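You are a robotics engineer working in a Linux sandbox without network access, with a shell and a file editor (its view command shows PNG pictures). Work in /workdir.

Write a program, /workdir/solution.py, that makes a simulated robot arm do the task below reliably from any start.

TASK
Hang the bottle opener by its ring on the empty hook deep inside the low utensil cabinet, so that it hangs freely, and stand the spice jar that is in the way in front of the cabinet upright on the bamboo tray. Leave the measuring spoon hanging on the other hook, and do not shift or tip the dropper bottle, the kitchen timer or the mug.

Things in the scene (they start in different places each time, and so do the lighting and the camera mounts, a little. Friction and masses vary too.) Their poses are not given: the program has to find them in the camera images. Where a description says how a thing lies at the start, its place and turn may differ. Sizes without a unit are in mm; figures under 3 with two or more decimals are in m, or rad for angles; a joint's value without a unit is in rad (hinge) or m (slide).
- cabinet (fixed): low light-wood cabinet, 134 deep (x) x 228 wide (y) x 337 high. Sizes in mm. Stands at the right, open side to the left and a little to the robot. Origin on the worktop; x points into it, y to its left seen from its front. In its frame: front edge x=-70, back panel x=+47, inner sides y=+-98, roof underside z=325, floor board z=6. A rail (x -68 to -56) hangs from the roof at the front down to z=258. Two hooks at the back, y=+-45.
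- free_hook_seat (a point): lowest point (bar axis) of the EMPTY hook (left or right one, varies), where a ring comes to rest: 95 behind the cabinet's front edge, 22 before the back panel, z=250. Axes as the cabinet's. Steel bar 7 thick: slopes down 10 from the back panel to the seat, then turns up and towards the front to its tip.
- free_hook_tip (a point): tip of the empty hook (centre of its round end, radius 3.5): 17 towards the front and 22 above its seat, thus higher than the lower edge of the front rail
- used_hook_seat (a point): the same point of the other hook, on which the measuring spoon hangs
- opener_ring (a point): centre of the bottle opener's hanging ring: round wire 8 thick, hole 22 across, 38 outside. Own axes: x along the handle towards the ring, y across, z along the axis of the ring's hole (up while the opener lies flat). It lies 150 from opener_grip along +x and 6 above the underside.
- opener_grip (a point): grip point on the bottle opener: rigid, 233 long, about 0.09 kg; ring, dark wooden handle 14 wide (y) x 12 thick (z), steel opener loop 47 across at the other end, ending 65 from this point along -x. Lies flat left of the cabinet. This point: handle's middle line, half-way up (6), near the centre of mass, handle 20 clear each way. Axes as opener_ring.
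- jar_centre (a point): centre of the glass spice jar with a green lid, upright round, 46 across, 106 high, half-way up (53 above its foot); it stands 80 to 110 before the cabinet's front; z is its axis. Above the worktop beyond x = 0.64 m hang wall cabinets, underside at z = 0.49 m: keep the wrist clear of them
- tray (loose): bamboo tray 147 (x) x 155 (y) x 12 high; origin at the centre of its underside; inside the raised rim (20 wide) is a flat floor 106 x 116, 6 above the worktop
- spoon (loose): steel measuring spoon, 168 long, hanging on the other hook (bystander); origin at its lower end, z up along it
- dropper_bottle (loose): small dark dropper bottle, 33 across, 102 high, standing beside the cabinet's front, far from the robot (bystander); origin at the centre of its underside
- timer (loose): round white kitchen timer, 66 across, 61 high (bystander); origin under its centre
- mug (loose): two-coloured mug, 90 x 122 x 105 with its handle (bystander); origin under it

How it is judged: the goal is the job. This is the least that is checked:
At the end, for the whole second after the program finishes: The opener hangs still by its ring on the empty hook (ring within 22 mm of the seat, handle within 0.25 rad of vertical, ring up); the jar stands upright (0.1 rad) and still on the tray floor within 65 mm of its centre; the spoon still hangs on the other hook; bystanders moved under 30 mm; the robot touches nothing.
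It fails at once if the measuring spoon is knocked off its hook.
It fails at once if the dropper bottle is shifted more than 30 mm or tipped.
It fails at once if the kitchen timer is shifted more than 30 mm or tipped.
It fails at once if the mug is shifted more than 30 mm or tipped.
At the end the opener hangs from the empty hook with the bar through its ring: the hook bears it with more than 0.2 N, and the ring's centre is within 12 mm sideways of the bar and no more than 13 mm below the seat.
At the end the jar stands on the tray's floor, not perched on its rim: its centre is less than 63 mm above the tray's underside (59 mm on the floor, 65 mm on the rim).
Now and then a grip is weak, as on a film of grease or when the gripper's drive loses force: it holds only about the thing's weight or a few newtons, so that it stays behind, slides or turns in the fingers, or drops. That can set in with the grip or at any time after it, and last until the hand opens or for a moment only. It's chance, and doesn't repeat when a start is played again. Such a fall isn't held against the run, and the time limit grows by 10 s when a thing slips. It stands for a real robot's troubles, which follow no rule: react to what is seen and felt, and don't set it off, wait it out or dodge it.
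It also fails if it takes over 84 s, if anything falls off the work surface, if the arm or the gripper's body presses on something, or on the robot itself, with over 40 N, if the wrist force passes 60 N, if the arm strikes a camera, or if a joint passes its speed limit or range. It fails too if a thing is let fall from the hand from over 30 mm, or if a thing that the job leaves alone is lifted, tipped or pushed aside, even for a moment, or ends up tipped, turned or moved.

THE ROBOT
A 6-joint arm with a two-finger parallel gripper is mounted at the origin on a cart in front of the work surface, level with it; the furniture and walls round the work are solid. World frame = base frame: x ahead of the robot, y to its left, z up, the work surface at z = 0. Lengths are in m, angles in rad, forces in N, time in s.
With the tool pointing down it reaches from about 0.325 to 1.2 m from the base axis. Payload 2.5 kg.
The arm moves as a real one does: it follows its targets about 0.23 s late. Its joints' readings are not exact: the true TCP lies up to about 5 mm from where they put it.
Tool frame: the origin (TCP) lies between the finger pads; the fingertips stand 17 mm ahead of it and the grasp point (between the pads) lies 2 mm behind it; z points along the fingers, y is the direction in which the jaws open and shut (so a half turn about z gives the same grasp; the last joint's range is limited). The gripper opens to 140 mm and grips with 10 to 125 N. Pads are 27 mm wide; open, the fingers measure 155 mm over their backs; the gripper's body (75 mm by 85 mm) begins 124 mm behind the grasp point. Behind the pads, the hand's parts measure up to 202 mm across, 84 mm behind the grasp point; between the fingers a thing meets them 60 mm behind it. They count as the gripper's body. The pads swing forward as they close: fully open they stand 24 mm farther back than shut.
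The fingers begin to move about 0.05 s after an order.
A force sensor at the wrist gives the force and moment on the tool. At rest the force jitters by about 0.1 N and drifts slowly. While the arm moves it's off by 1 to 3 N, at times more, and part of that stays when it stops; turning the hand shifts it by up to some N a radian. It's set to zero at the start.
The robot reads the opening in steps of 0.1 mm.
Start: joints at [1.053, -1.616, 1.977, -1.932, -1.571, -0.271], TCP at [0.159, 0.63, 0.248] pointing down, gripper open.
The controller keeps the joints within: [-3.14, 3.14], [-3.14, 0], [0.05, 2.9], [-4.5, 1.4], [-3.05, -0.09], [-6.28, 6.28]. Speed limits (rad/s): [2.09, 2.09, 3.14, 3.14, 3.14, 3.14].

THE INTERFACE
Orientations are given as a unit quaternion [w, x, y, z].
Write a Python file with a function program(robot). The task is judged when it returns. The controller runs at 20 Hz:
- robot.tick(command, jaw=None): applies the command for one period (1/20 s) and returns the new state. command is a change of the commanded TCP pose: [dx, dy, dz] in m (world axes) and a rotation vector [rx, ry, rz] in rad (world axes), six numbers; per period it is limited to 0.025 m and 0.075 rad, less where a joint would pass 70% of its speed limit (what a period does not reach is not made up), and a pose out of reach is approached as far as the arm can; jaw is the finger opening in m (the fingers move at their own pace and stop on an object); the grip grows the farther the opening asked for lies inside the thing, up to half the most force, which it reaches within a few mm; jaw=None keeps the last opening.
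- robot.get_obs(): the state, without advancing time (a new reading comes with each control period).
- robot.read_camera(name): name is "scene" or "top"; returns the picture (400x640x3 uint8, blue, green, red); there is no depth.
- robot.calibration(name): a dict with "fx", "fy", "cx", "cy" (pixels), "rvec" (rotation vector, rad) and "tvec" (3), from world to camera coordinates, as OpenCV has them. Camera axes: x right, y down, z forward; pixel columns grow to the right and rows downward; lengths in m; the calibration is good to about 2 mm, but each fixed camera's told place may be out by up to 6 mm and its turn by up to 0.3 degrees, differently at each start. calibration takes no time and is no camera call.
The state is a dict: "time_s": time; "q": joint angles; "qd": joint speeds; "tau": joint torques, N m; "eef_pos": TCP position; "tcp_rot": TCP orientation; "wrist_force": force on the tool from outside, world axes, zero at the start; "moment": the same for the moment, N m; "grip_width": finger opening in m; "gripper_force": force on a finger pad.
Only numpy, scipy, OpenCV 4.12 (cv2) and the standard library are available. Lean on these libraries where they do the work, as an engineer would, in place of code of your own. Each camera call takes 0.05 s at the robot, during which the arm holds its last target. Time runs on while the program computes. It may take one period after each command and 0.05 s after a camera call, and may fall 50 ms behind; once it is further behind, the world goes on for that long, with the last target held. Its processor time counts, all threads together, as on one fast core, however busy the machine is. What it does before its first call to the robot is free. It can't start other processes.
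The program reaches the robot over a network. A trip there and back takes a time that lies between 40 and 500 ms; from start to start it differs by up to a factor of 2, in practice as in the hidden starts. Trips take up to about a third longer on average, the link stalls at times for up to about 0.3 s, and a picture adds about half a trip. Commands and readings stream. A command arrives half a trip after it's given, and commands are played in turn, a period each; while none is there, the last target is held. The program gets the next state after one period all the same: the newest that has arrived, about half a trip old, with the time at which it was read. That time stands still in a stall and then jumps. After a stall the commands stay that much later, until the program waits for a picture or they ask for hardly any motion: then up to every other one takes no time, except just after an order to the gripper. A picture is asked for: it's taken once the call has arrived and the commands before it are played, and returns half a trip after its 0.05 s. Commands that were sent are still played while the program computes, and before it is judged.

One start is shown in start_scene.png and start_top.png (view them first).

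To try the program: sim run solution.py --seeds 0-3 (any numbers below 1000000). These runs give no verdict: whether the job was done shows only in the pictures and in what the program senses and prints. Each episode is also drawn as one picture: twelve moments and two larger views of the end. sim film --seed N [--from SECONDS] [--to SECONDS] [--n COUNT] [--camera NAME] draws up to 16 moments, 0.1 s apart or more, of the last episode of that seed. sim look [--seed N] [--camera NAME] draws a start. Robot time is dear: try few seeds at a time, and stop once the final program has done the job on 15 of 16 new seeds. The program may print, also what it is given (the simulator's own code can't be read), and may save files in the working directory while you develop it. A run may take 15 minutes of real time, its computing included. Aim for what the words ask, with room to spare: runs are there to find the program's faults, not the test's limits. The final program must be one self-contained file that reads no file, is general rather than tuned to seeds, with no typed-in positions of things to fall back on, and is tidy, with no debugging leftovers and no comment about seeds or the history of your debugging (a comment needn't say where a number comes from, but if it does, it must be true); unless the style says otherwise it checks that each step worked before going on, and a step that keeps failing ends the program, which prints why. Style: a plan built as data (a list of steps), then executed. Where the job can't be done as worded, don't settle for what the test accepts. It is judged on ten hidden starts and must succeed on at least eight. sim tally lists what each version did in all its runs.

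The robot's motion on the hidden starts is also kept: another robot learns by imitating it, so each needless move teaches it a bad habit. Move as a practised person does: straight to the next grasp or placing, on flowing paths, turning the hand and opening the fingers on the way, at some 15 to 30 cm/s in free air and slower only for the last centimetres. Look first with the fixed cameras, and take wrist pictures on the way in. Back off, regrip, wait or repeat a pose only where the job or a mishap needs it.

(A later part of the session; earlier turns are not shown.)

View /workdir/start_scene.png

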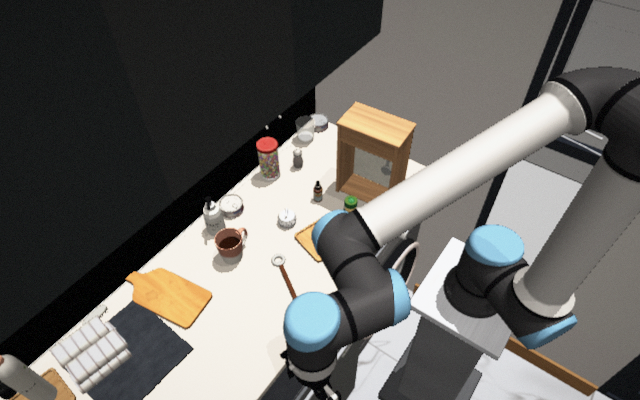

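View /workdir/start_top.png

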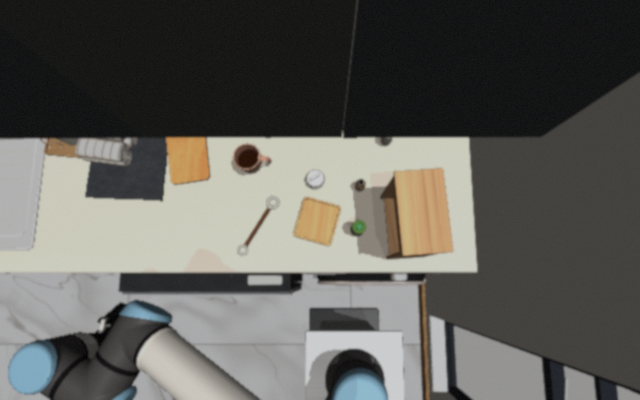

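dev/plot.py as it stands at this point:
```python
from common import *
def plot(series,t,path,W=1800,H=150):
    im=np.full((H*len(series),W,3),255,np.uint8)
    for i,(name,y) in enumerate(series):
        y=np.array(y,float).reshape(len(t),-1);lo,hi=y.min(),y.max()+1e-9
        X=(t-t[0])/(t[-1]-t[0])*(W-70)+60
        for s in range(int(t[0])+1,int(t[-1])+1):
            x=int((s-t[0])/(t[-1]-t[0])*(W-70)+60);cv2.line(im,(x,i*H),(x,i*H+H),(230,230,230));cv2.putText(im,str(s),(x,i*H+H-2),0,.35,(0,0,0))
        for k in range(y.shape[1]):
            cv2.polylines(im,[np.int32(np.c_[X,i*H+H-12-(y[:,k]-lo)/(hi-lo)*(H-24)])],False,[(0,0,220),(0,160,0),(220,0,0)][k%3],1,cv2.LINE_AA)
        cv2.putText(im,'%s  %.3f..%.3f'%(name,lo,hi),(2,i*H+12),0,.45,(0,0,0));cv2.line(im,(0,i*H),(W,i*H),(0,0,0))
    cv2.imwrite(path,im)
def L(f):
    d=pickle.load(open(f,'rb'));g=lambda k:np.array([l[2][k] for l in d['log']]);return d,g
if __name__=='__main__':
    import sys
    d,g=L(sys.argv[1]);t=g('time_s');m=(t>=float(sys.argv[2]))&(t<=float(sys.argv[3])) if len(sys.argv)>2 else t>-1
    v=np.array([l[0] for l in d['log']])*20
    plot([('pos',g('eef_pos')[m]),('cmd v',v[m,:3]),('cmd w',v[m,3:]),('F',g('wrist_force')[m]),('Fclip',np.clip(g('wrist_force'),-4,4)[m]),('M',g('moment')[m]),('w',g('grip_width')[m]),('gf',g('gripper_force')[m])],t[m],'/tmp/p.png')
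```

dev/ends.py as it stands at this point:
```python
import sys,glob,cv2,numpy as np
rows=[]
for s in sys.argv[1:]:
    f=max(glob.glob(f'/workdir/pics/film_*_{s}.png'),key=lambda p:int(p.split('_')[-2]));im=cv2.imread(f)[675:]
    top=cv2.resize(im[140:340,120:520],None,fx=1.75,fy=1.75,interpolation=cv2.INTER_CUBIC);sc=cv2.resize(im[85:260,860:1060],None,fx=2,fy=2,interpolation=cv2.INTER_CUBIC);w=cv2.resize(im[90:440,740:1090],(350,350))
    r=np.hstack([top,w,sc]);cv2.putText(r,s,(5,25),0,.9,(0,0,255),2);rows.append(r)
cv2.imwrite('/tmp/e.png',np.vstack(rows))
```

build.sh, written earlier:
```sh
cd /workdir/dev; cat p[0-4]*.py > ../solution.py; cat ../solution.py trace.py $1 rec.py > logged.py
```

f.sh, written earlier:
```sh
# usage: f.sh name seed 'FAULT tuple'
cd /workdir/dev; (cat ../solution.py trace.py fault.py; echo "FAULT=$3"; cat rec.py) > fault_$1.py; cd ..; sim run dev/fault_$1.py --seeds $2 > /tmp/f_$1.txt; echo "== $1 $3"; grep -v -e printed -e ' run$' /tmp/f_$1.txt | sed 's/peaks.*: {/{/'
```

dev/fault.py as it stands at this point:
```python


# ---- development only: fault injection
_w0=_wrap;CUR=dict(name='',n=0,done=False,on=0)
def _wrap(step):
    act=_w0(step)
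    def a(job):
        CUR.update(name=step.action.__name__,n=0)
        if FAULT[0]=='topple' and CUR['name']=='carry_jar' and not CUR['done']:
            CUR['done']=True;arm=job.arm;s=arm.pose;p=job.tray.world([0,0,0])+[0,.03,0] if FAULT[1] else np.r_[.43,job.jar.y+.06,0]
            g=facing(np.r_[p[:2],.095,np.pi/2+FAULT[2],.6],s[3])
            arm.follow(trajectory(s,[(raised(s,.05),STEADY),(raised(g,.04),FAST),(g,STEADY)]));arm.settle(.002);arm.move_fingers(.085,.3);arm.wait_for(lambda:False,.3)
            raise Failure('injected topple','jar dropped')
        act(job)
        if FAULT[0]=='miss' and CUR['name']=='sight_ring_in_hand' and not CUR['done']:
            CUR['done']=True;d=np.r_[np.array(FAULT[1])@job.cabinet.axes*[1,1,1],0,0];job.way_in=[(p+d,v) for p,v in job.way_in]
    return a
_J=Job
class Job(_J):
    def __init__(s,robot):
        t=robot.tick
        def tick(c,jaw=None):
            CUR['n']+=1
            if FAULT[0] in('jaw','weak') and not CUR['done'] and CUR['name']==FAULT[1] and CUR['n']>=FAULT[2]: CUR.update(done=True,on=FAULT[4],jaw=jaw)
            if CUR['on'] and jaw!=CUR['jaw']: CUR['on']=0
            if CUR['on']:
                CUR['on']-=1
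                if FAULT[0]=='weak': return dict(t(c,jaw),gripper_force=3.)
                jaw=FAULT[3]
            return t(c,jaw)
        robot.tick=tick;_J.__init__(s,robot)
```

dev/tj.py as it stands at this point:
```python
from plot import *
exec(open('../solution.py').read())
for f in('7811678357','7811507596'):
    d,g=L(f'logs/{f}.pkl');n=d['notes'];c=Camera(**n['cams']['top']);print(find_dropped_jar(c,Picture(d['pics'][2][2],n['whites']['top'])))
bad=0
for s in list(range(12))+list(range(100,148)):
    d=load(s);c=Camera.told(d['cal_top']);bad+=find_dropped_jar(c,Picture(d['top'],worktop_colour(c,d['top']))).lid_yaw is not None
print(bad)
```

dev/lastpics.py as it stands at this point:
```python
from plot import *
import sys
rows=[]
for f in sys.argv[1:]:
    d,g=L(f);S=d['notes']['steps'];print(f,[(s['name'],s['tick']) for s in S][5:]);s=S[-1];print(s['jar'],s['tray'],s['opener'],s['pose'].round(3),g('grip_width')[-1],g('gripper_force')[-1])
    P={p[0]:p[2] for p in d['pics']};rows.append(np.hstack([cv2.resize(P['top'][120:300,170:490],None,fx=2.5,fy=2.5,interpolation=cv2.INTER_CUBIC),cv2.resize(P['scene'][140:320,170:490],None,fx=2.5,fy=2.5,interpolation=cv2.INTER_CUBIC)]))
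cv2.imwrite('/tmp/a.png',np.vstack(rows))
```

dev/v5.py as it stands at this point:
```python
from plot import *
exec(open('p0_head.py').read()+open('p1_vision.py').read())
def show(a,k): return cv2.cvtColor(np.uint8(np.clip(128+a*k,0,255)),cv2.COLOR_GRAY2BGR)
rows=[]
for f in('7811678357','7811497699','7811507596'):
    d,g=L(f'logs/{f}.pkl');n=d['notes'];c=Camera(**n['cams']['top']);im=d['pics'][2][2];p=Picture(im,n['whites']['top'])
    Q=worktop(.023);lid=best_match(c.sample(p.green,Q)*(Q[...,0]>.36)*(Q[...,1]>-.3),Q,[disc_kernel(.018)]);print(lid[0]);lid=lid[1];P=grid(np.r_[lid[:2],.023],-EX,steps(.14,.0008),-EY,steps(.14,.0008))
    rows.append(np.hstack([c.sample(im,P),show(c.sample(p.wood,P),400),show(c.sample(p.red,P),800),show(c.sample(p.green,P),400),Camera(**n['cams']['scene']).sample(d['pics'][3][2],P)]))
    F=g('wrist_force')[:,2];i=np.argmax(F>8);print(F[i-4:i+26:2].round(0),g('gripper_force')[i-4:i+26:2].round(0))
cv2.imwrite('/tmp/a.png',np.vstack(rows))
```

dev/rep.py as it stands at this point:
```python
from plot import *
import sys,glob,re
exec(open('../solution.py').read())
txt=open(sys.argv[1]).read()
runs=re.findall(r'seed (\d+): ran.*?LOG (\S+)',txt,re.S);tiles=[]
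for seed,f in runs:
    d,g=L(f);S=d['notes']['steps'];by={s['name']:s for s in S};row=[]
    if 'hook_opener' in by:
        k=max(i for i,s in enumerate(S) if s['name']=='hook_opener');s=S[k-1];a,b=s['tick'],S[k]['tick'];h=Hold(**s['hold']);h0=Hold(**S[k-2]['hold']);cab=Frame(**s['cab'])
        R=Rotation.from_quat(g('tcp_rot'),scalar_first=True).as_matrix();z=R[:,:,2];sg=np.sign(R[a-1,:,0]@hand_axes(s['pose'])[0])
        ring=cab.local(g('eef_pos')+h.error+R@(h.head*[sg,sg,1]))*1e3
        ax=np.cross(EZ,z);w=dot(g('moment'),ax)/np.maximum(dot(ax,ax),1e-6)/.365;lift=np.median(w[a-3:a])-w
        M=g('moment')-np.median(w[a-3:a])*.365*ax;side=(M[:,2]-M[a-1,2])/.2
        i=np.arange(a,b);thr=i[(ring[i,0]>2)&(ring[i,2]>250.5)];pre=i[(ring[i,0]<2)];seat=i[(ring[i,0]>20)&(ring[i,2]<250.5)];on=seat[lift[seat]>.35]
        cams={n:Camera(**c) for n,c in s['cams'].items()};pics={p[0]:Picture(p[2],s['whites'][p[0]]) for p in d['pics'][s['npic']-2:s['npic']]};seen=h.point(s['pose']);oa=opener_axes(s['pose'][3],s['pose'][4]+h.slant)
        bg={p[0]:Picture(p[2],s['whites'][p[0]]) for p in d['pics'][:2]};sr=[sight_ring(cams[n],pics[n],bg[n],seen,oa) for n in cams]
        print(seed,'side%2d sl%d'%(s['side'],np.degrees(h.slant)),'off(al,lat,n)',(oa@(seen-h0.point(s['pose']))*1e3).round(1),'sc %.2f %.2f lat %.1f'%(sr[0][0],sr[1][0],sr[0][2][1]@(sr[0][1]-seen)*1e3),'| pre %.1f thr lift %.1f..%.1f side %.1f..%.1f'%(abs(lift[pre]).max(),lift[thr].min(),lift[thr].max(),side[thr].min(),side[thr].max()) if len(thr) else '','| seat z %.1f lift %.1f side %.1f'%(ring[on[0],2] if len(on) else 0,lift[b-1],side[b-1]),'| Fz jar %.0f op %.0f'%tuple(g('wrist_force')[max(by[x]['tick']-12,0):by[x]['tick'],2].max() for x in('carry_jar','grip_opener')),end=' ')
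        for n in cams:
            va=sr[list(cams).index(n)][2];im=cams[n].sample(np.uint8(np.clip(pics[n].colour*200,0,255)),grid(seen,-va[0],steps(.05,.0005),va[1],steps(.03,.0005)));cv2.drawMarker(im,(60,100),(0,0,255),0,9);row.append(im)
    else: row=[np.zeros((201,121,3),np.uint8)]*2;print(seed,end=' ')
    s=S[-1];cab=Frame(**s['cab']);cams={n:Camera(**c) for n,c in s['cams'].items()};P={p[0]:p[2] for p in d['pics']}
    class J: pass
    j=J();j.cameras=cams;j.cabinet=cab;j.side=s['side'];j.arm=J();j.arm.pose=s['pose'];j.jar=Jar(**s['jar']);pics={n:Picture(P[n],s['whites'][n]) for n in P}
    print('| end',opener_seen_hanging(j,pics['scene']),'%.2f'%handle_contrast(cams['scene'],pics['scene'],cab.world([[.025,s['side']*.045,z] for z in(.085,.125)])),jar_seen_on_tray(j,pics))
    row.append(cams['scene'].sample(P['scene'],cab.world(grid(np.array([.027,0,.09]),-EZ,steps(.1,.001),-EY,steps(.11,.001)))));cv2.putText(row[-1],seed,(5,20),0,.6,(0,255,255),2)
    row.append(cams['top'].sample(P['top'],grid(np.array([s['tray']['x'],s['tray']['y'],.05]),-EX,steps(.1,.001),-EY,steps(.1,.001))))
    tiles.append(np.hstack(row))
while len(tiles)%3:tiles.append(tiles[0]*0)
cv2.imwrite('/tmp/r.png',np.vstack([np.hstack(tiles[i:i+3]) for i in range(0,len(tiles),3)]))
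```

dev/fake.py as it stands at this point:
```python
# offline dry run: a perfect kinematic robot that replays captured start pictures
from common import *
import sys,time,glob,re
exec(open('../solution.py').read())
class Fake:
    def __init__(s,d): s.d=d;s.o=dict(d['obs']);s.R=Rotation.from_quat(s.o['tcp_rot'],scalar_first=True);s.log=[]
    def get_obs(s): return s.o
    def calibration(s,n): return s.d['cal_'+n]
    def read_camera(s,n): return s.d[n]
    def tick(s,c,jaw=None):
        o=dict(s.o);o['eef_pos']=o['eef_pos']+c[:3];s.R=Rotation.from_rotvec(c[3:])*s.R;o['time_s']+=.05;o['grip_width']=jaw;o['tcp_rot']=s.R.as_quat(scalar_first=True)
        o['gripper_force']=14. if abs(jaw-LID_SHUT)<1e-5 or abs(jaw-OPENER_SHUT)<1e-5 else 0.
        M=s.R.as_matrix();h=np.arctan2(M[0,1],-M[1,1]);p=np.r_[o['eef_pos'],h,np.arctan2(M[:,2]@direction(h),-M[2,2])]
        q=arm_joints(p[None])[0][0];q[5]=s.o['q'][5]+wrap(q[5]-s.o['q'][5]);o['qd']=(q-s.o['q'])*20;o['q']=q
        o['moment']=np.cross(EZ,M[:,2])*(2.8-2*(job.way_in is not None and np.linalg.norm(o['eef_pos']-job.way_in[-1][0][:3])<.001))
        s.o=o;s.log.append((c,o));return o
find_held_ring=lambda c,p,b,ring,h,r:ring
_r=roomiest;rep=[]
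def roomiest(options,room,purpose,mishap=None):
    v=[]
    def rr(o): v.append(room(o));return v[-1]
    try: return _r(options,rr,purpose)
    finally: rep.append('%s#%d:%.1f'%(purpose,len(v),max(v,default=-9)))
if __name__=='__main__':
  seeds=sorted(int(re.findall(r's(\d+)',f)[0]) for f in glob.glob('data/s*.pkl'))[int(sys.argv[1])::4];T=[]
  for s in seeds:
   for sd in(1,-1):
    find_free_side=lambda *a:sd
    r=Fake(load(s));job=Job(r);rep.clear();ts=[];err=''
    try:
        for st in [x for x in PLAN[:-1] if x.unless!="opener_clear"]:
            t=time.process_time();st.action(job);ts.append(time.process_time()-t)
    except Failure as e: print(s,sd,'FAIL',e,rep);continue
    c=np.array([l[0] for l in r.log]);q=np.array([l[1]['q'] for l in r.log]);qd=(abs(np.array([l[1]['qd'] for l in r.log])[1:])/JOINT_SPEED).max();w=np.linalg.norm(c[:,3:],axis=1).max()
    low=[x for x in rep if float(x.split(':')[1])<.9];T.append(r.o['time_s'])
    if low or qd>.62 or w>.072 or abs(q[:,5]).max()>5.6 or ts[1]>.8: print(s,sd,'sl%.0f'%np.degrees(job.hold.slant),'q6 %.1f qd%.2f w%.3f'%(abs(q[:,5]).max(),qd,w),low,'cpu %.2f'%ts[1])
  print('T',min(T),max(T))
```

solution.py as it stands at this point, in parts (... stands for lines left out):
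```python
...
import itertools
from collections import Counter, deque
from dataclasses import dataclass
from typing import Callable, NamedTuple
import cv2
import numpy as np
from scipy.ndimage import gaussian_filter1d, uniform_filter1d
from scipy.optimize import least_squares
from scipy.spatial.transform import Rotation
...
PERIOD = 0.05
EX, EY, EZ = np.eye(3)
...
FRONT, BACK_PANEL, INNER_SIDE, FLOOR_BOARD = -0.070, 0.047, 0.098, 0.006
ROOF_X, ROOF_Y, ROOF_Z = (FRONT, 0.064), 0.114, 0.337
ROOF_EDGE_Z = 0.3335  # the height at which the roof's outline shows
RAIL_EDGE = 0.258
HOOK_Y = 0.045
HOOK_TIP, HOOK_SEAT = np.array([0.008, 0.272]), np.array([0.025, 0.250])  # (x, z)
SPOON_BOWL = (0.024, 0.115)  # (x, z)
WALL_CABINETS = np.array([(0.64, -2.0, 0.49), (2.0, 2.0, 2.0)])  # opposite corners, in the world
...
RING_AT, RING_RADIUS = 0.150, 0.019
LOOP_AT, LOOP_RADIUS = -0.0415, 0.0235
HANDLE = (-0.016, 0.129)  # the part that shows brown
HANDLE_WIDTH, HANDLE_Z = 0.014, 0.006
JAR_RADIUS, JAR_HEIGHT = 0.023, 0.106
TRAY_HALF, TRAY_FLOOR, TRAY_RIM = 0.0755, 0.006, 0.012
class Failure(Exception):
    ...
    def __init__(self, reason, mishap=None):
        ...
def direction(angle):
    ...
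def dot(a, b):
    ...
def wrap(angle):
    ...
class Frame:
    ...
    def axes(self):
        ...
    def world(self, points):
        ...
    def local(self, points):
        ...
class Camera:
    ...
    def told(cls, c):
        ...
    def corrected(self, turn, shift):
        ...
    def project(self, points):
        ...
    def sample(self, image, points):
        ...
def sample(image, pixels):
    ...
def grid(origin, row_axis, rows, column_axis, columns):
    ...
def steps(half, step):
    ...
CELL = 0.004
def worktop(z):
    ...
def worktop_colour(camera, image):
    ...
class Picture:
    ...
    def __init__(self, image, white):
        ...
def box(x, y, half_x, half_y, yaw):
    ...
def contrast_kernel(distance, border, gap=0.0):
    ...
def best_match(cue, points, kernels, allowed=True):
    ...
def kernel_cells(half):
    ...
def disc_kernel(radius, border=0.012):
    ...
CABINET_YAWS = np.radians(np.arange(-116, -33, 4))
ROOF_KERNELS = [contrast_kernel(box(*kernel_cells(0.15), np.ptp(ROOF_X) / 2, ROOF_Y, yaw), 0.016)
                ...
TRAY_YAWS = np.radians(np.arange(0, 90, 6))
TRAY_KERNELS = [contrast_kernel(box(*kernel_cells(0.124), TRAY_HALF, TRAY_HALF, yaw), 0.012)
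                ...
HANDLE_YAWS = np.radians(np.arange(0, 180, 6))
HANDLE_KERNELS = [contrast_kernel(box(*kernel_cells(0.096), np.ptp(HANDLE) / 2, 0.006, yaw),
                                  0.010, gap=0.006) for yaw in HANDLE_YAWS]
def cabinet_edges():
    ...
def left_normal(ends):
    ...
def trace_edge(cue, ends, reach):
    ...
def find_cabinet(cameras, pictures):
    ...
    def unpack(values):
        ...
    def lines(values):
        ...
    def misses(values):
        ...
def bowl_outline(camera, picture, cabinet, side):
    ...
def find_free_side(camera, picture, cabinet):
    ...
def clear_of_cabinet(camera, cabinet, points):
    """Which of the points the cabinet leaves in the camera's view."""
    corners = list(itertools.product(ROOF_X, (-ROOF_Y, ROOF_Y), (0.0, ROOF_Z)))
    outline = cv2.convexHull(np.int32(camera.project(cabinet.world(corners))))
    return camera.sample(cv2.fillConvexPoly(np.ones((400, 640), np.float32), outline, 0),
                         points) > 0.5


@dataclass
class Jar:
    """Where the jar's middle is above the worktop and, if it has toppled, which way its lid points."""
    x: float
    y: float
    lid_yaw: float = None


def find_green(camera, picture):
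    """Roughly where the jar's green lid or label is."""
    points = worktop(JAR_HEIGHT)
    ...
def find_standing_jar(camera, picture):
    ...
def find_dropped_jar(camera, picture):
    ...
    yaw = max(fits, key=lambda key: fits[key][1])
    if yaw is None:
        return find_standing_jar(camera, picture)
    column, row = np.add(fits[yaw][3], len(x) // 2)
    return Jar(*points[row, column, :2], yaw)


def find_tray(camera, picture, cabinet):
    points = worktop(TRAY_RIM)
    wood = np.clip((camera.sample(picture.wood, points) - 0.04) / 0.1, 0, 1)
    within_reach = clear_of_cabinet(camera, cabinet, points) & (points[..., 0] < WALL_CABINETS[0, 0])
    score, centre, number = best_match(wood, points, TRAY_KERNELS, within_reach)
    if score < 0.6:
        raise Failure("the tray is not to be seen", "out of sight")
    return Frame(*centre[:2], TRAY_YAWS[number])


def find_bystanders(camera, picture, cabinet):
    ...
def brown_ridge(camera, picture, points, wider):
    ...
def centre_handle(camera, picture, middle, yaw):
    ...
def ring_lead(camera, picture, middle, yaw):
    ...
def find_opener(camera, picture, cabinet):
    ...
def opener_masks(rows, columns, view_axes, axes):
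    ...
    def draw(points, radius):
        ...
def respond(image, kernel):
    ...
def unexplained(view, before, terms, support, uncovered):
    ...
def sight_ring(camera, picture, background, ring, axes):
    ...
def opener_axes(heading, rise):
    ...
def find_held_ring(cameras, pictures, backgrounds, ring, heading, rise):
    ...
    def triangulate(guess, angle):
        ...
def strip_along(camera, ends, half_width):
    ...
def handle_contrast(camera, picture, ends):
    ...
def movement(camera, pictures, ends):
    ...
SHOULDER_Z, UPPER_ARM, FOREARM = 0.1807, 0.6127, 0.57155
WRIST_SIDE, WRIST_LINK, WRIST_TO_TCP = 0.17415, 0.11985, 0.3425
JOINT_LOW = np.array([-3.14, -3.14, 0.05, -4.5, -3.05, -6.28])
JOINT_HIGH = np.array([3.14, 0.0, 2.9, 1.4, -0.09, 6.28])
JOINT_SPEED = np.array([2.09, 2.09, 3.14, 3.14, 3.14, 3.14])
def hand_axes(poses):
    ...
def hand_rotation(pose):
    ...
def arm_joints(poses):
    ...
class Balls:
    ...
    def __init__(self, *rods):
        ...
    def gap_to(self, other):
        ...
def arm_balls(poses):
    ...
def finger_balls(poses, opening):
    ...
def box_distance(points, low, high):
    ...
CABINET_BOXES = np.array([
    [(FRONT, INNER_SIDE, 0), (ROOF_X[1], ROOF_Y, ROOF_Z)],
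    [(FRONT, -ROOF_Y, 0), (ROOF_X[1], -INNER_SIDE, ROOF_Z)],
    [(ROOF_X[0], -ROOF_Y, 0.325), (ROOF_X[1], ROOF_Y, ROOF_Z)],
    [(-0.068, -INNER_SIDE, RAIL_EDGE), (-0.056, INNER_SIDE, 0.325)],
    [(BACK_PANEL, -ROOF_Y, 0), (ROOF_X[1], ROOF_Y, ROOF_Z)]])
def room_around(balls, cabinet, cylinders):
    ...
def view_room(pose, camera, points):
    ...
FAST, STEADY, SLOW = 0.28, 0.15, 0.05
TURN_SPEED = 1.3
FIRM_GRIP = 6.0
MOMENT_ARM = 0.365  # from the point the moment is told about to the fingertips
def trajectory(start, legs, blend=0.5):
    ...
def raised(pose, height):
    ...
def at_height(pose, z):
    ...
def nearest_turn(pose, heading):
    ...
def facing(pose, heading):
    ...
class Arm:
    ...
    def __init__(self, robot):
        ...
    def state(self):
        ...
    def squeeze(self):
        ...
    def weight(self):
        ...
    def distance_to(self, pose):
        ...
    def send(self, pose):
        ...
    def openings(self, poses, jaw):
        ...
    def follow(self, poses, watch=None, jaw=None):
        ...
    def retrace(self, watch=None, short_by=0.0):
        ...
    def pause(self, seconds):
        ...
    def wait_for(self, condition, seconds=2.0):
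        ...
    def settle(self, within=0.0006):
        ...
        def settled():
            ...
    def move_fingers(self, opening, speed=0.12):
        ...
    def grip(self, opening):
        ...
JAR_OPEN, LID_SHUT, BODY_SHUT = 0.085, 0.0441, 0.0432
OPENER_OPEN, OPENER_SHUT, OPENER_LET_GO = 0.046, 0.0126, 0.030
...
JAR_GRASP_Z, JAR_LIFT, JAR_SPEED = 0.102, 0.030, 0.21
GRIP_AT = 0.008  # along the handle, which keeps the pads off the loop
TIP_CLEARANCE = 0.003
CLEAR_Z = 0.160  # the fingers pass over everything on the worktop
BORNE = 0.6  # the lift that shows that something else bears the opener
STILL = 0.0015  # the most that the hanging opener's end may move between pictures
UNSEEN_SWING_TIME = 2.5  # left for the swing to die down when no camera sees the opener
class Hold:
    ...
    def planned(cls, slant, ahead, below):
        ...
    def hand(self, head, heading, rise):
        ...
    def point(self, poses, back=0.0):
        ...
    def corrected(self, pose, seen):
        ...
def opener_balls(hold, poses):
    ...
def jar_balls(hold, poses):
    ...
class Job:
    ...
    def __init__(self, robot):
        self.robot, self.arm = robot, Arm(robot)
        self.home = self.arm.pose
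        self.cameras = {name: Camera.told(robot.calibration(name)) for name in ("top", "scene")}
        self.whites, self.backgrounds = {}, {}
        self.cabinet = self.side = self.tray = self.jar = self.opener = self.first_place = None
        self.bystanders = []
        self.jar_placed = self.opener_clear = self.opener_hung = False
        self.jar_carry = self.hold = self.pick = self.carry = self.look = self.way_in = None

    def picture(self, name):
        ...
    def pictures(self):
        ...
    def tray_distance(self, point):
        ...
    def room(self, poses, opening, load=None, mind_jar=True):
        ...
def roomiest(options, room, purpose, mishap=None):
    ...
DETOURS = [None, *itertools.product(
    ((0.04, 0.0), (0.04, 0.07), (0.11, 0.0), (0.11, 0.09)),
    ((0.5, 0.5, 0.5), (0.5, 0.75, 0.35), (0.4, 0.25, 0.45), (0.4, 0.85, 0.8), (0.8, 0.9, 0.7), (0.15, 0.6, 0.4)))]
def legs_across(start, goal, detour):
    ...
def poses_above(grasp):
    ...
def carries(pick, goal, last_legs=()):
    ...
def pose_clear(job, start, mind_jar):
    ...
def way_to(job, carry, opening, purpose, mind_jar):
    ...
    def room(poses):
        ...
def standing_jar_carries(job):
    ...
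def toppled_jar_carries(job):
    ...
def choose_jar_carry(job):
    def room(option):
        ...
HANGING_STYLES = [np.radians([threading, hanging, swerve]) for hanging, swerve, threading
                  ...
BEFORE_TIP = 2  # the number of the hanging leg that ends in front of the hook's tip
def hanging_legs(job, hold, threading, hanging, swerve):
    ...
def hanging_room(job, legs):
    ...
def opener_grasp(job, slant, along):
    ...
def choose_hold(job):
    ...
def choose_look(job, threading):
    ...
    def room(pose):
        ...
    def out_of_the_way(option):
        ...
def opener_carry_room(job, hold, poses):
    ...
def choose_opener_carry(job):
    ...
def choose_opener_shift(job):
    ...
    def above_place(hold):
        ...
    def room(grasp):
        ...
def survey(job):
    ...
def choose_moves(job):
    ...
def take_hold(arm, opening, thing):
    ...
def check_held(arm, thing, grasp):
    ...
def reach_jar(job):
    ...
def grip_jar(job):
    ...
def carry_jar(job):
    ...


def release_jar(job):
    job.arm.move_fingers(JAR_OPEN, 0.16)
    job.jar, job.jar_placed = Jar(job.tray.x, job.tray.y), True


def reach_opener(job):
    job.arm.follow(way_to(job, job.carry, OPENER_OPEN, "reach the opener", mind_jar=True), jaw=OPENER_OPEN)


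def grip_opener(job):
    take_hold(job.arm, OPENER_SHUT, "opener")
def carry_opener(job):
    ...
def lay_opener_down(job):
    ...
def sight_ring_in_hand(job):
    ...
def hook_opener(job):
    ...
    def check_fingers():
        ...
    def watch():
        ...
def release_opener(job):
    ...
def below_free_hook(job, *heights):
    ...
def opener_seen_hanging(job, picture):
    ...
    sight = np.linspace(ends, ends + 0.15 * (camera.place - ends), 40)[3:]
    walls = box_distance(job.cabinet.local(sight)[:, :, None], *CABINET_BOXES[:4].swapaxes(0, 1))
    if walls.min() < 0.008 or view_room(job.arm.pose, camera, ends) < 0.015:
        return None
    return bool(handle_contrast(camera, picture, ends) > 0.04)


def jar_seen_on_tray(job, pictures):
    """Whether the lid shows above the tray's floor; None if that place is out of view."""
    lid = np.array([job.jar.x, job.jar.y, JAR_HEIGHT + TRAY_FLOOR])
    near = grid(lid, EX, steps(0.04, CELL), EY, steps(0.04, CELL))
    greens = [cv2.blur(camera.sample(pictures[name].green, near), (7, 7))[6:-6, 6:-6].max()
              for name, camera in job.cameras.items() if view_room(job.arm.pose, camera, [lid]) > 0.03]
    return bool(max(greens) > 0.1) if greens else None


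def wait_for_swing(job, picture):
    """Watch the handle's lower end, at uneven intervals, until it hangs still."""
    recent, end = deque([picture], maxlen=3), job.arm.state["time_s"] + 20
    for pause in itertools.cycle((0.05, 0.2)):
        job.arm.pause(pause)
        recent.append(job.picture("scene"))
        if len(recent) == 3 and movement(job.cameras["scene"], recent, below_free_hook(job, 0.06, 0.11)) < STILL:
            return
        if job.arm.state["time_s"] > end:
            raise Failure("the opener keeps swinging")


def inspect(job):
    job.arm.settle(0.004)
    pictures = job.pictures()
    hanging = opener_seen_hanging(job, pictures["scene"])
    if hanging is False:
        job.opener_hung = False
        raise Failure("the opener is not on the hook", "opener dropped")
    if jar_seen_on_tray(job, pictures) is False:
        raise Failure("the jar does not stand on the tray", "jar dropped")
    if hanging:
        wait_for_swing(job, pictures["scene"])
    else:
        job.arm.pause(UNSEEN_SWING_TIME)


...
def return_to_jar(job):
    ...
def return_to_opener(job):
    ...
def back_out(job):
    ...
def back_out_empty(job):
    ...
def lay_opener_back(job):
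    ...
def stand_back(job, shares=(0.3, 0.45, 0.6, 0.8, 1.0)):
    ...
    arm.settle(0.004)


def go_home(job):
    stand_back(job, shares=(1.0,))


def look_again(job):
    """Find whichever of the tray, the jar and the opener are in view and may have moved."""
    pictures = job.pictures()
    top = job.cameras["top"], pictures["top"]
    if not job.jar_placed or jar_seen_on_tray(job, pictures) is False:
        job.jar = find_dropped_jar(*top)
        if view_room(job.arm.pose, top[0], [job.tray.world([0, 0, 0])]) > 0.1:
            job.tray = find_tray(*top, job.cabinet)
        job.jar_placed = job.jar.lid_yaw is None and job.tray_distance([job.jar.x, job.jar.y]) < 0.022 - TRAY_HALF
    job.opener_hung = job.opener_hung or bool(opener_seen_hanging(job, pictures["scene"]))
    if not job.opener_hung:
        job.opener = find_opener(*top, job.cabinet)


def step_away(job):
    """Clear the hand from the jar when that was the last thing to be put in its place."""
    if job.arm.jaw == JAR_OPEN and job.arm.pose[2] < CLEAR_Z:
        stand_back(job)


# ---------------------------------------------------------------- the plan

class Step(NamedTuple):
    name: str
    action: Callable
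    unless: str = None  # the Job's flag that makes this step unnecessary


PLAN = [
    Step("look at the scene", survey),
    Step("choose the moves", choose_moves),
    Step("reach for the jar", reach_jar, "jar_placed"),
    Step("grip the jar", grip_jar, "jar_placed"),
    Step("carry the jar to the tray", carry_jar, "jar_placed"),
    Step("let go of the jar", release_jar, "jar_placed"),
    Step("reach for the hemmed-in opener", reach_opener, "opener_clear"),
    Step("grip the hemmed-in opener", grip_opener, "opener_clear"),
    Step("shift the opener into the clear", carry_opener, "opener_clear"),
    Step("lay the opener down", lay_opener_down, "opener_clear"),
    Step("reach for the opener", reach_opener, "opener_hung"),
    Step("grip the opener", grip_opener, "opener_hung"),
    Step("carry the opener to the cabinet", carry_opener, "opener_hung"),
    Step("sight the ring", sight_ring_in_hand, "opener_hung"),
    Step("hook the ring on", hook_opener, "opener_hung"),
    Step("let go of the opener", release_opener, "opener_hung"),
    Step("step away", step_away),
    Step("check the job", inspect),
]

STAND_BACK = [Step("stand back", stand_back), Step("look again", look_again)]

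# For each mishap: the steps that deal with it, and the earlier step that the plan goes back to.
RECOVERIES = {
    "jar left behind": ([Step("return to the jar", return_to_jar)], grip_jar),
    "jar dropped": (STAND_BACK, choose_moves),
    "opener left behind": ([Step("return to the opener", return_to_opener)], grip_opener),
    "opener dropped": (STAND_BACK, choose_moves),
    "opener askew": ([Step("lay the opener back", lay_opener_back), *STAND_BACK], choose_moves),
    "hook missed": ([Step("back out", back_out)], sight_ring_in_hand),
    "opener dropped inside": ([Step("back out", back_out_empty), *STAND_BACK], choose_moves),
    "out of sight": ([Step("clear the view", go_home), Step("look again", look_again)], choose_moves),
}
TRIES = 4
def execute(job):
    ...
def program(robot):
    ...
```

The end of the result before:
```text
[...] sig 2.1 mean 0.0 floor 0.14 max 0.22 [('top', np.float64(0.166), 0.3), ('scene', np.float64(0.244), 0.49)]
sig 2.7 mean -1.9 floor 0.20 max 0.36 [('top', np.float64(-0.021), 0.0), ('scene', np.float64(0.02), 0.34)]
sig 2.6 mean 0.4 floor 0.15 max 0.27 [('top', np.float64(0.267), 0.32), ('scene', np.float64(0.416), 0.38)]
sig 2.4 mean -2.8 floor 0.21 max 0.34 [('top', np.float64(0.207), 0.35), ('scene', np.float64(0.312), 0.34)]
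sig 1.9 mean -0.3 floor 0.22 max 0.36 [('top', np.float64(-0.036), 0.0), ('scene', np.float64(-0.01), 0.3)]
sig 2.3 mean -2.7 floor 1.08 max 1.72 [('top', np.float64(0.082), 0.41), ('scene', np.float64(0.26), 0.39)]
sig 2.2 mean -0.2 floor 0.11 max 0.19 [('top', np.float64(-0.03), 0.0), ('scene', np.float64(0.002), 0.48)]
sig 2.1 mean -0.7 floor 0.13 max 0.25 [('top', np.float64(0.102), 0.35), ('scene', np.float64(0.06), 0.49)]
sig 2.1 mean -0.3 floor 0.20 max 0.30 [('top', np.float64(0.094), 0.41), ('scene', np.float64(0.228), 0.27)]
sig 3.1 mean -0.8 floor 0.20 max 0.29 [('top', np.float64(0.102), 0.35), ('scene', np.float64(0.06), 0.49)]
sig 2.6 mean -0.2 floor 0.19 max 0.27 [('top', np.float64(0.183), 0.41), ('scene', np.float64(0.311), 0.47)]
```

```bash
cd /workdir/dev; sed -i "s/            raise Failure('injected topple','jar dropped')/            if len(FAULT)>3: arm.follow(trajectory(arm.pose,[(raised(arm.pose,.06),STEADY)]));return\n            raise Failure('injected topple','jar dropped')/" fault.py; cat >> fault.py <<'E'
_mv=movement
def movement(*a):
    v=_mv(*a);print('move %.1f'%(v*1e3));return v
E
sh f.sh k 115 "('topple',1,0.,1)"; sh f.sh n 202 "('none',)"
```

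```text
== k ('topple',1,0.,1)
seed 115: ran (25.68 s, 0.29 s of it while the program computed)
  {'wrist_N': 16.25, 'joint_speed': 0.55}
    move 0.7
    24.2 s: the jar is on the tray and the opener on its hook.
    LOG /workdir/dev/logs/993686919.pkl
seed 115 drawn, picture: /workdir/pics/film_51_115.png
== n ('none',)
seed 202: ran (24.56 s, 0.34 s of it while the program computed)
  {'wrist_N': 8.54, 'joint_speed': 0.47}
    move 0.5
    23.1 s: the jar is on the tray and the opener on its hook.
    LOG /workdir/dev/logs/1084156865.pkl
seed 202 drawn, picture: /workdir/pics/film_52_202.png
```

View /workdir/pics/film_51_115.png

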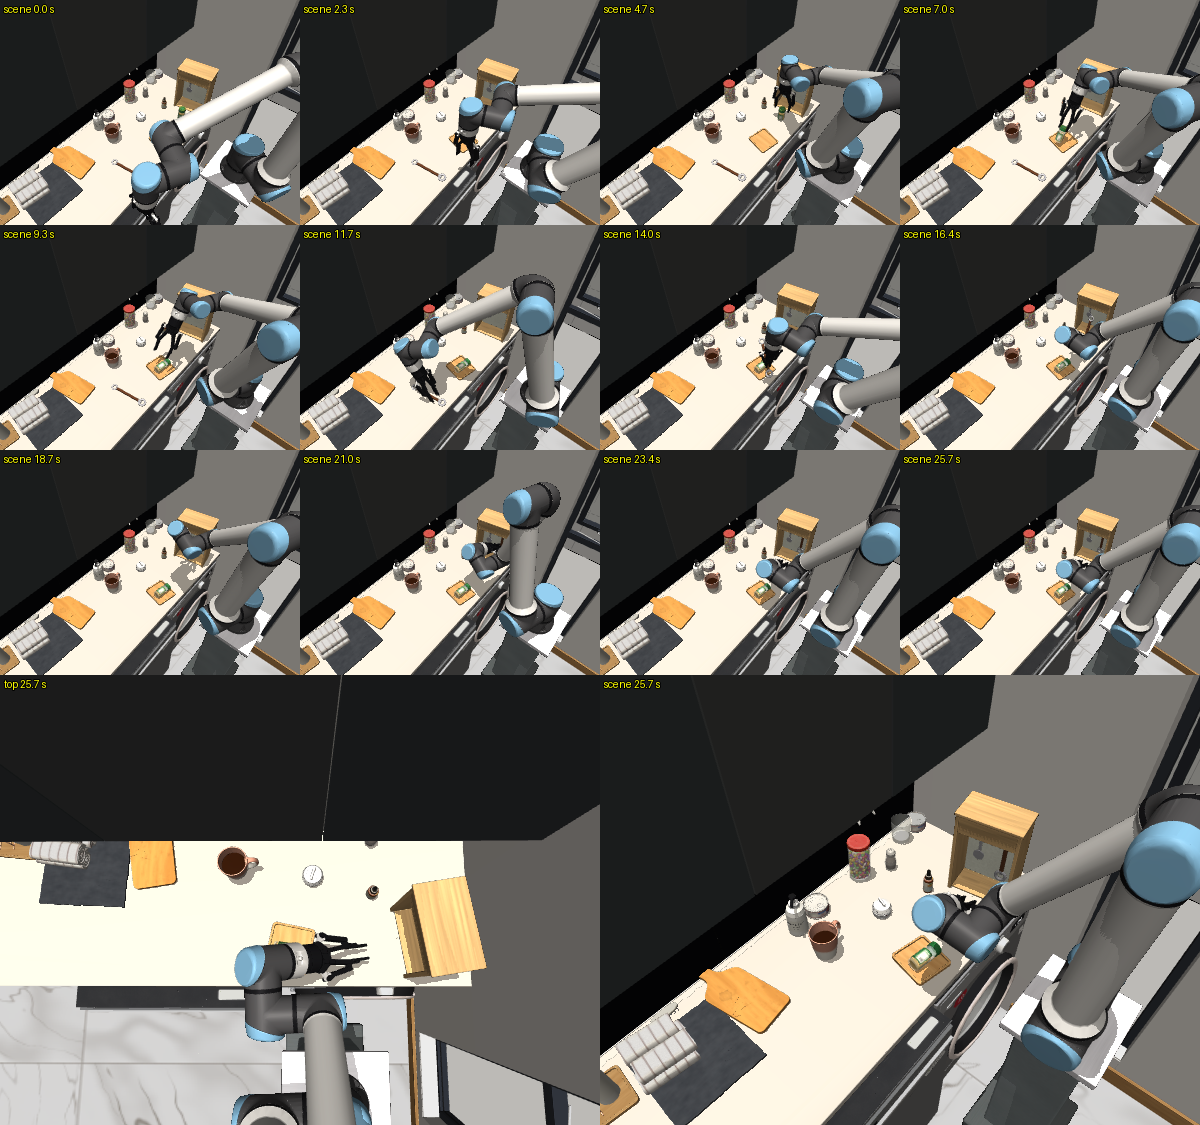

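```bash
cd /workdir/dev; cat > lid.py <<'E'
from plot import *
import glob,os
exec(open('../solution.py').read())
fs=sorted(glob.glob('logs/*.pkl'),key=os.path.getmtime);tiles=[]
def sc(c,p,lid):
    g=c.sample(p.green,grid(lid,EX,steps(.030,.002),EY,steps(.030,.002)));k=cv2.getStructuringElement(cv2.MORPH_ELLIPSE,(17,17))
    return cv2.erode(g,k)[8:-8,8:-8].max(),g
for f in fs:
    d,g=L(f);S=d['notes'].get('steps')
    if not S: continue
    for s in S:
        if s['name']=='inspect': lid=np.array([s['jar']['x'],s['jar']['y'],.112]);n0=max(i for i,p in enumerate(d['pics'][:s['npic']]) if p[0]=='top');lying=False
        elif s['name']=='look_again' and s['jar'].get('lid_yaw') is not None: n0=s['npic']-2;lying=True
        else: continue
        cams={n:Camera(**c) for n,c in s['cams'].items()};pics={p[0]:Picture(p[2],s['whites'][p[0]]) for p in d['pics'][n0:n0+2]}
        if lying:
            print(f,'LYING worst anywhere',[(n,round(float(cv2.erode(c.sample(pics[n].green,grid(np.array([.5,.2,.112]),EX,steps(.2,.002),EY,steps(.4,.002))),cv2.getStructuringElement(cv2.MORPH_ELLIPSE,(17,17))).max()),2)) for n,c in cams.items()]);continue
        r=[sc(c,pics[n],lid) for n,c in cams.items()];print(f,[(n,round(float(view_room(s['pose'],c,[lid])),3),round(float(x[0]),2)) for (n,c),x in zip(cams.items(),r)])
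        tiles.append(np.vstack([np.hstack([c.sample(np.uint8((pics[n].colour*200).clip(0,255)),grid(lid,EX,steps(.03,.0005),EY,steps(.03,.0005))) for n,c in cams.items()])]))
while len(tiles)%6:tiles.append(tiles[0]*0)
cv2.imwrite('/tmp/a.png',np.vstack([np.hstack(tiles[i:i+6]) for i in range(0,len(tiles),6)]))
E
python3 lid.py
```

View /tmp/a.png

```text
logs/8035737479.pkl [('top', 0.002, 0.01), ('scene', -0.015, 0.0)]
logs/8035433963.pkl [('top', 0.127, 0.27), ('scene', 0.275, 0.17)]
logs/8035521907.pkl [('top', 0.007, 0.1), ('scene', 0.139, 0.29)]
logs/8035427146.pkl [('top', 0.182, 0.27), ('scene', 0.28, 0.3)]
logs/8292499102.pkl [('top', 0.071, 0.29), ('scene', 0.116, 0.31)]
logs/8293451065.pkl [('top', 0.118, 0.28), ('scene', 0.268, 0.29)]
logs/8293176821.pkl [('top', 0.221, 0.3), ('scene', 0.333, 0.25)]
logs/8303540418.pkl [('top', 0.076, 0.29), ('scene', 0.111, 0.3)]
logs/8353641976.pkl [('top', 0.096, 0.27), ('scene', 0.051, 0.28)]
logs/8361377770.pkl [('top', 0.166, 0.19), ('scene', 0.244, 0.32)]
logs/8670861696.pkl [('top', -0.021, 0.0), ('scene', 0.02, 0.15)]
logs/8727872759.pkl LYING worst anywhere [('top', 0.01), ('scene', 0.0)]
logs/8751362084.pkl LYING worst anywhere [('top', 0.0), ('scene', 0.0)]
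logs/8845481432.pkl [('top', 0.267, 0.2), ('scene', 0.416, 0.22)]
logs/8975003726.pkl [('top', 0.207, 0.22), ('scene', 0.312, 0.17)]
logs/9324809676.pkl LYING worst anywhere [('top', 0.0), ('scene', 0.0)]
logs/9394487680.pkl LYING worst anywhere [('top', 0.0), ('scene', 0.0)]
logs/9473730656.pkl [('top', -0.036, 0.0), ('scene', -0.01, 0.0)]
logs/9689507507.pkl LYING worst anywhere [('top', 0.0), ('scene', 0.0)]
logs/9689507507.pkl [('top', 0.082, 0.29), ('scene', 0.26, 0.22)]
logs/9802031321.pkl [('top', -0.03, 0.0), ('scene', 0.002, 0.29)]
logs/9962016402.pkl [('top', 0.102, 0.23), ('scene', 0.06, 0.32)]
logs/133812595.pkl [('top', 0.094, 0.28), ('scene', 0.228, 0.15)]
logs/282821894.pkl [('top', 0.102, 0.24), ('scene', 0.06, 0.32)]
logs/432325719.pkl [('top', 0.183, 0.25), ('scene', 0.311, 0.29)]
logs/993686919.pkl [('top', -0.012, 0.0), ('scene', -0.0, 0.0)]
logs/1084156865.pkl [('top', 0.017, 0.28), ('scene', -0.022, 0.0)]
```

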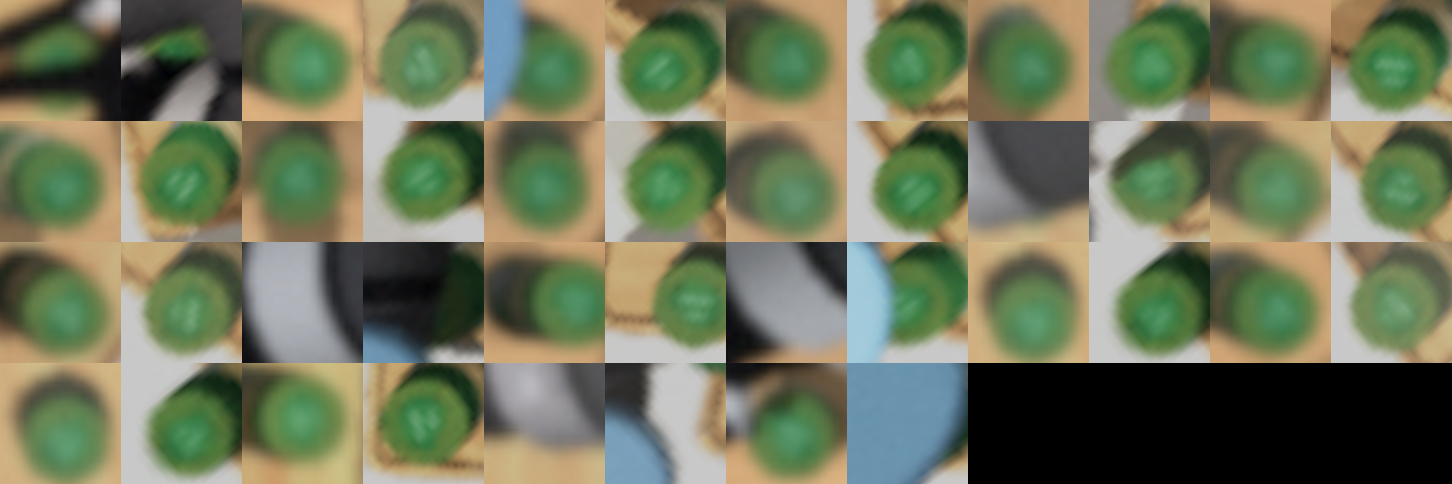

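```bash
cd /workdir/dev; python3 - <<'E'
s=open('p1_vision.py').read()
def rp(old,new):
    global s
    assert s.count(old)==1,old
    s=s.replace(old,new)
rp('''def find_tray(''','''def shows_upright_lid(camera, picture, lid):
    """Whether a whole green disc shows near a point, as only the lid of a standing jar does."""
    green = camera.sample(picture.green, grid(lid, EX, steps(0.04, 0.002), EY, steps(0.04, 0.002)))
    return cv2.erode(green, cv2.getStructuringElement(cv2.MORPH_ELLIPSE, (17, 17)))[8:-8, 8:-8].max() > 0.05


def find_tray(''')
rp('''    lid_yaw: float = None
''','''    lid_yaw: float = None

    @property
    def lid_on_tray(self):
        return np.array([self.x, self.y, TRAY_FLOOR + JAR_HEIGHT])
''')
open('p1_vision.py','w').write(s)
s=open('p4_job.py').read()
old=s[s.index('def jar_seen_on_tray'):s.index('def wait_for_swing')]
rp(old,'')
rp('''def reach_opener(job):''','''def jar_stands(job, pictures):
    """Whether the jar stands where it was put; while the arm hides it, whether it was seen to before."""
    cameras, lid = job.cameras, job.jar.lid_on_tray
    if any(shows_upright_lid(cameras[name], picture, lid) for name, picture in pictures.items()):
        job.jar_seen_standing = True
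    elif any(view_room(job.arm.pose, cameras[name], [lid]) > 0.04 for name in pictures):
        job.jar_seen_standing = False
    return job.jar_seen_standing


def check_jar(job):
    name = max(job.cameras, key=lambda n: view_room(job.arm.pose, job.cameras[n], [job.jar.lid_on_tray]))
    if jar_stands(job, {name: job.picture(name)}) is False:
        raise Failure("the jar does not stand on the tray", "jar dropped")


def reach_opener(job):''')
rp('''    job.jar, job.jar_placed = Jar(job.tray.x, job.tray.y), True
''','''    job.jar, job.jar_placed, job.jar_seen_standing = Jar(job.tray.x, job.tray.y), True, None
''')
rp('''        self.jar_placed = self.opener_clear = self.opener_hung = False
''','''        self.jar_placed = self.opener_clear = self.opener_hung = False
        self.jar_seen_standing = None
''')
rp('''    if jar_seen_on_tray(job, pictures) is False:
        raise Failure("the jar does not stand on the tray", "jar dropped")
''','''    if not jar_stands(job, pictures):
        raise Failure("the jar is not seen standing on the tray", "jar dropped")
''')
rp("    if not job.jar_placed or jar_seen_on_tray(job, pictures) is False:","    if not (job.jar_placed and jar_stands(job, pictures)):")
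rp('''    Step("grip the opener", grip_opener, "opener_hung"),
''','''    Step("see that the jar stands", check_jar, "jar_seen_standing"),
    Step("grip the opener", grip_opener, "opener_hung"),
''')
open('p4_job.py','w').write(s)
s=open('rep.py').read();s=s.replace(",jar_seen_on_tray(j,pics))",")");open('rep.py','w').write(s)
s=open('fake.py').read();s=s.replace('if x.unless!="opener_clear"','if x.unless not in("opener_clear","jar_seen_standing")');open('fake.py','w').write(s)
E
sh build.sh; sed -n '/^def release_jar/,/^def grip_opener/p;/^def inspect/,$p' ../solution.py
```

```text
def release_jar(job):
    job.arm.move_fingers(JAR_OPEN, 0.16)
    job.jar, job.jar_placed, job.jar_seen_standing = Jar(job.tray.x, job.tray.y), True, None


def jar_stands(job, pictures):
    """Whether the jar stands where it was put; while the arm hides it, whether it was seen to before."""
    cameras, lid = job.cameras, job.jar.lid_on_tray
    if any(shows_upright_lid(cameras[name], picture, lid) for name, picture in pictures.items()):
        job.jar_seen_standing = True
    elif any(view_room(job.arm.pose, cameras[name], [lid]) > 0.04 for name in pictures):
        job.jar_seen_standing = False
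    return job.jar_seen_standing


def check_jar(job):
    name = max(job.cameras, key=lambda n: view_room(job.arm.pose, job.cameras[n], [job.jar.lid_on_tray]))
    if jar_stands(job, {name: job.picture(name)}) is False:
        raise Failure("the jar does not stand on the tray", "jar dropped")


def reach_opener(job):
    job.arm.follow(way_to(job, job.carry, OPENER_OPEN, "reach the opener", mind_jar=True), jaw=OPENER_OPEN)


def grip_opener(job):
def inspect(job):
    job.arm.settle(0.004)
    pictures = job.pictures()
    hanging = opener_seen_hanging(job, pictures["scene"])
    if hanging is False:
        job.opener_hung = False
        raise Failure("the opener is not on the hook", "opener dropped")
    if not jar_stands(job, pictures):
        raise Failure("the jar is not seen standing on the tray", "jar dropped")
    if hanging:
        wait_for_swing(job, pictures["scene"])
    else:
        job.arm.pause(UNSEEN_SWING_TIME)


# ---------------------------------------------------------------- after a mishap

def return_to_jar(job):
    job.arm.move_fingers(JAR_OPEN, 0.25)
    job.arm.retrace()


def return_to_opener(job):
    job.arm.move_fingers(OPENER_OPEN, 0.25)
    job.arm.retrace()


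def back_out(job):
    job.arm.retrace()


def back_out_empty(job):
    job.arm.move_fingers(OPENER_LET_GO, 0.25)
    job.arm.retrace()


def lay_opener_back(job):
    """Lay the opener where it was picked up; the worktop turns it flat in the light grip."""
    arm = job.arm
    arm.pose, arm.trail = facing(arm.pose, job.carry[-1][3]), list(job.carry)
    arm.retrace(lambda: check_held(arm, "opener", job.look), short_by=0.003)
    arm.settle(0.002)
    arm.move_fingers(OPENER_OPEN)


def stand_back(job, shares=(0.3, 0.45, 0.6, 0.8, 1.0)):
    """Move towards the start pose until the top camera sees the worktop round the hand's place."""
    arm = job.arm
    if arm.jaw < JAR_OPEN and arm.pose[2] < CLEAR_Z:
        arm.move_fingers(min(arm.jaw + 0.02, JAR_OPEN), 0.25)
    start = arm.pose
    points = worktop(0.0)[15::12, ::12].reshape(-1, 3)
    points = points[np.linalg.norm(points[:, :2] - arm.state["eef_pos"][:2], axis=1) < 0.25]
    clear = pose_clear(job, start, job.jar_placed)
    goals = [np.r_[start[:2] + share * (job.home - start)[:2], job.home[2], start[3], 0.0] for share in shares]
    goal = next((pose for pose in goals[:-1] if view_room(pose, job.cameras["top"], points) > 0.01
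                 and job.room(pose[None], arm.jaw) >= 1), goals[-1])
    options = (trajectory(start, [(clear, STEADY), *legs_across(clear, goal, detour)]) for detour in DETOURS)
    arm.follow(roomiest(options, lambda poses: job.room(poses[12::3], arm.jaw, mind_jar=job.jar_placed),
                        "stand back"))
    arm.settle(0.004)


def go_home(job):
    stand_back(job, shares=(1.0,))


def look_again(job):
    """Find whichever of the tray, the jar and the opener are in view and may have moved."""
    pictures = job.pictures()
    top = job.cameras["top"], pictures["top"]
    if not (job.jar_placed and jar_stands(job, pictures)):
        job.jar = find_dropped_jar(*top)
        if view_room(job.arm.pose, top[0], [job.tray.world([0, 0, 0])]) > 0.1:
            job.tray = find_tray(*top, job.cabinet)
        job.jar_placed = job.jar.lid_yaw is None and job.tray_distance([job.jar.x, job.jar.y]) < 0.022 - TRAY_HALF
    job.opener_hung = job.opener_hung or bool(opener_seen_hanging(job, pictures["scene"]))
    if not job.opener_hung:
        job.opener = find_opener(*top, job.cabinet)


def step_away(job):
    """Clear the hand from the jar when that was the last thing to be put in its place."""
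    if job.arm.jaw == JAR_OPEN and job.arm.pose[2] < CLEAR_Z:
        stand_back(job)


# ---------------------------------------------------------------- the plan

class Step(NamedTuple):
    name: str
    action: Callable
    unless: str = None  # the Job's flag that makes this step unnecessary


PLAN = [
    Step("look at the scene", survey),
    Step("choose the moves", choose_moves),
    Step("reach for the jar", reach_jar, "jar_placed"),
    Step("grip the jar", grip_jar, "jar_placed"),
    Step("carry the jar to the tray", carry_jar, "jar_placed"),
    Step("let go of the jar", release_jar, "jar_placed"),
    Step("reach for the hemmed-in opener", reach_opener, "opener_clear"),
    Step("grip the hemmed-in opener", grip_opener, "opener_clear"),
    Step("shift the opener into the clear", carry_opener, "opener_clear"),
    Step("lay the opener down", lay_opener_down, "opener_clear"),
    Step("reach for the opener", reach_opener, "opener_hung"),
    Step("see that the jar stands", check_jar, "jar_seen_standing"),
    Step("grip the opener", grip_opener, "opener_hung"),
    Step("carry the opener to the cabinet", carry_opener, "opener_hung"),
    Step("sight the ring", sight_ring_in_hand, "opener_hung"),
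    Step("hook the ring on", hook_opener, "opener_hung"),
    Step("let go of the opener", release_opener, "opener_hung"),
    Step("step away", step_away),
    Step("check the job", inspect),
]

STAND_BACK = [Step("stand back", stand_back), Step("look again", look_again)]

# For each mishap: the steps that deal with it, and the earlier step that the plan goes back to.
RECOVERIES = {
    "jar left behind": ([Step("return to the jar", return_to_jar)], grip_jar),
    "jar dropped": (STAND_BACK, choose_moves),
    "opener left behind": ([Step("return to the opener", return_to_opener)], grip_opener),
    "opener dropped": (STAND_BACK, choose_moves),
    "opener askew": ([Step("lay the opener back", lay_opener_back), *STAND_BACK], choose_moves),
    "hook missed": ([Step("back out", back_out)], sight_ring_in_hand),
    "opener dropped inside": ([Step("back out", back_out_empty), *STAND_BACK], choose_moves),
    "out of sight": ([Step("clear the view", go_home), Step("look again", look_again)], choose_moves),
}
TRIES = 4


def execute(job):
    """Run the plan, recovering from mishaps, until it is done or a step keeps failing."""
    remedy, done, failures = [], 0, Counter()
    while remedy or done < len(PLAN):
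        if remedy:
            step, *remedy = remedy
        else:
            step, done = PLAN[done], done + 1
        if step.unless and getattr(job, step.unless):
            continue
        try:
            step.action(job)
        except Failure as failure:
            failures[step] += 1
            print(f"{job.arm.state['time_s']:.1f} s, {step.name}: {failure}")
            if failure.mishap is None or step is PLAN[0] or failures[step] >= TRIES:
                print("Giving up: the job is not done.")
                return
            remedy, resume = RECOVERIES[failure.mishap]
            done = max(number for number, earlier in enumerate(PLAN[:done + 1]) if earlier.action is resume)
    print(f"{job.arm.state['time_s']:.1f} s: the jar is on the tray and the opener on its hook.")


def program(robot):
    execute(Job(robot))
```

```bash
cd /workdir/dev; sed -i 's/check_jar, "jar_seen_standing")/check_jar, "opener_hung")/' p4_job.py; sed -i 's/if x.unless not in("opener_clear","jar_seen_standing")/if x.unless!="opener_clear" and x.action is not check_jar/' fake.py; sh build.sh; for k in 0 1 2 3; do OMP_NUM_THREADS=1 python3 fake.py $k & done | grep -e FAIL -e '^T' -e Error; wait; sh f.sh k 115 "('topple',1,0.,1)"; python3 ends.py 115
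```

View /tmp/e.png

```text
T 17.800000000000118 21.300000000000168
T 17.550000000000114 21.55000000000017
T 18.400000000000126 22.05000000000018
T 17.95000000000012 20.85000000000016
== k ('topple',1,0.,1)
seed 115: ran (39.69 s, 0.51 s of it while the program computed)
  {'wrist_N': 18.84, 'joint_speed': 0.55}
    11.6 s, see that the jar stands: the jar does not stand on the tray
    move 0.9
    38.2 s: the jar is on the tray and the opener on its hook.
    LOG /workdir/dev/logs/1281950573.pkl
seed 115 drawn, picture: /workdir/pics/film_53_115.png
```

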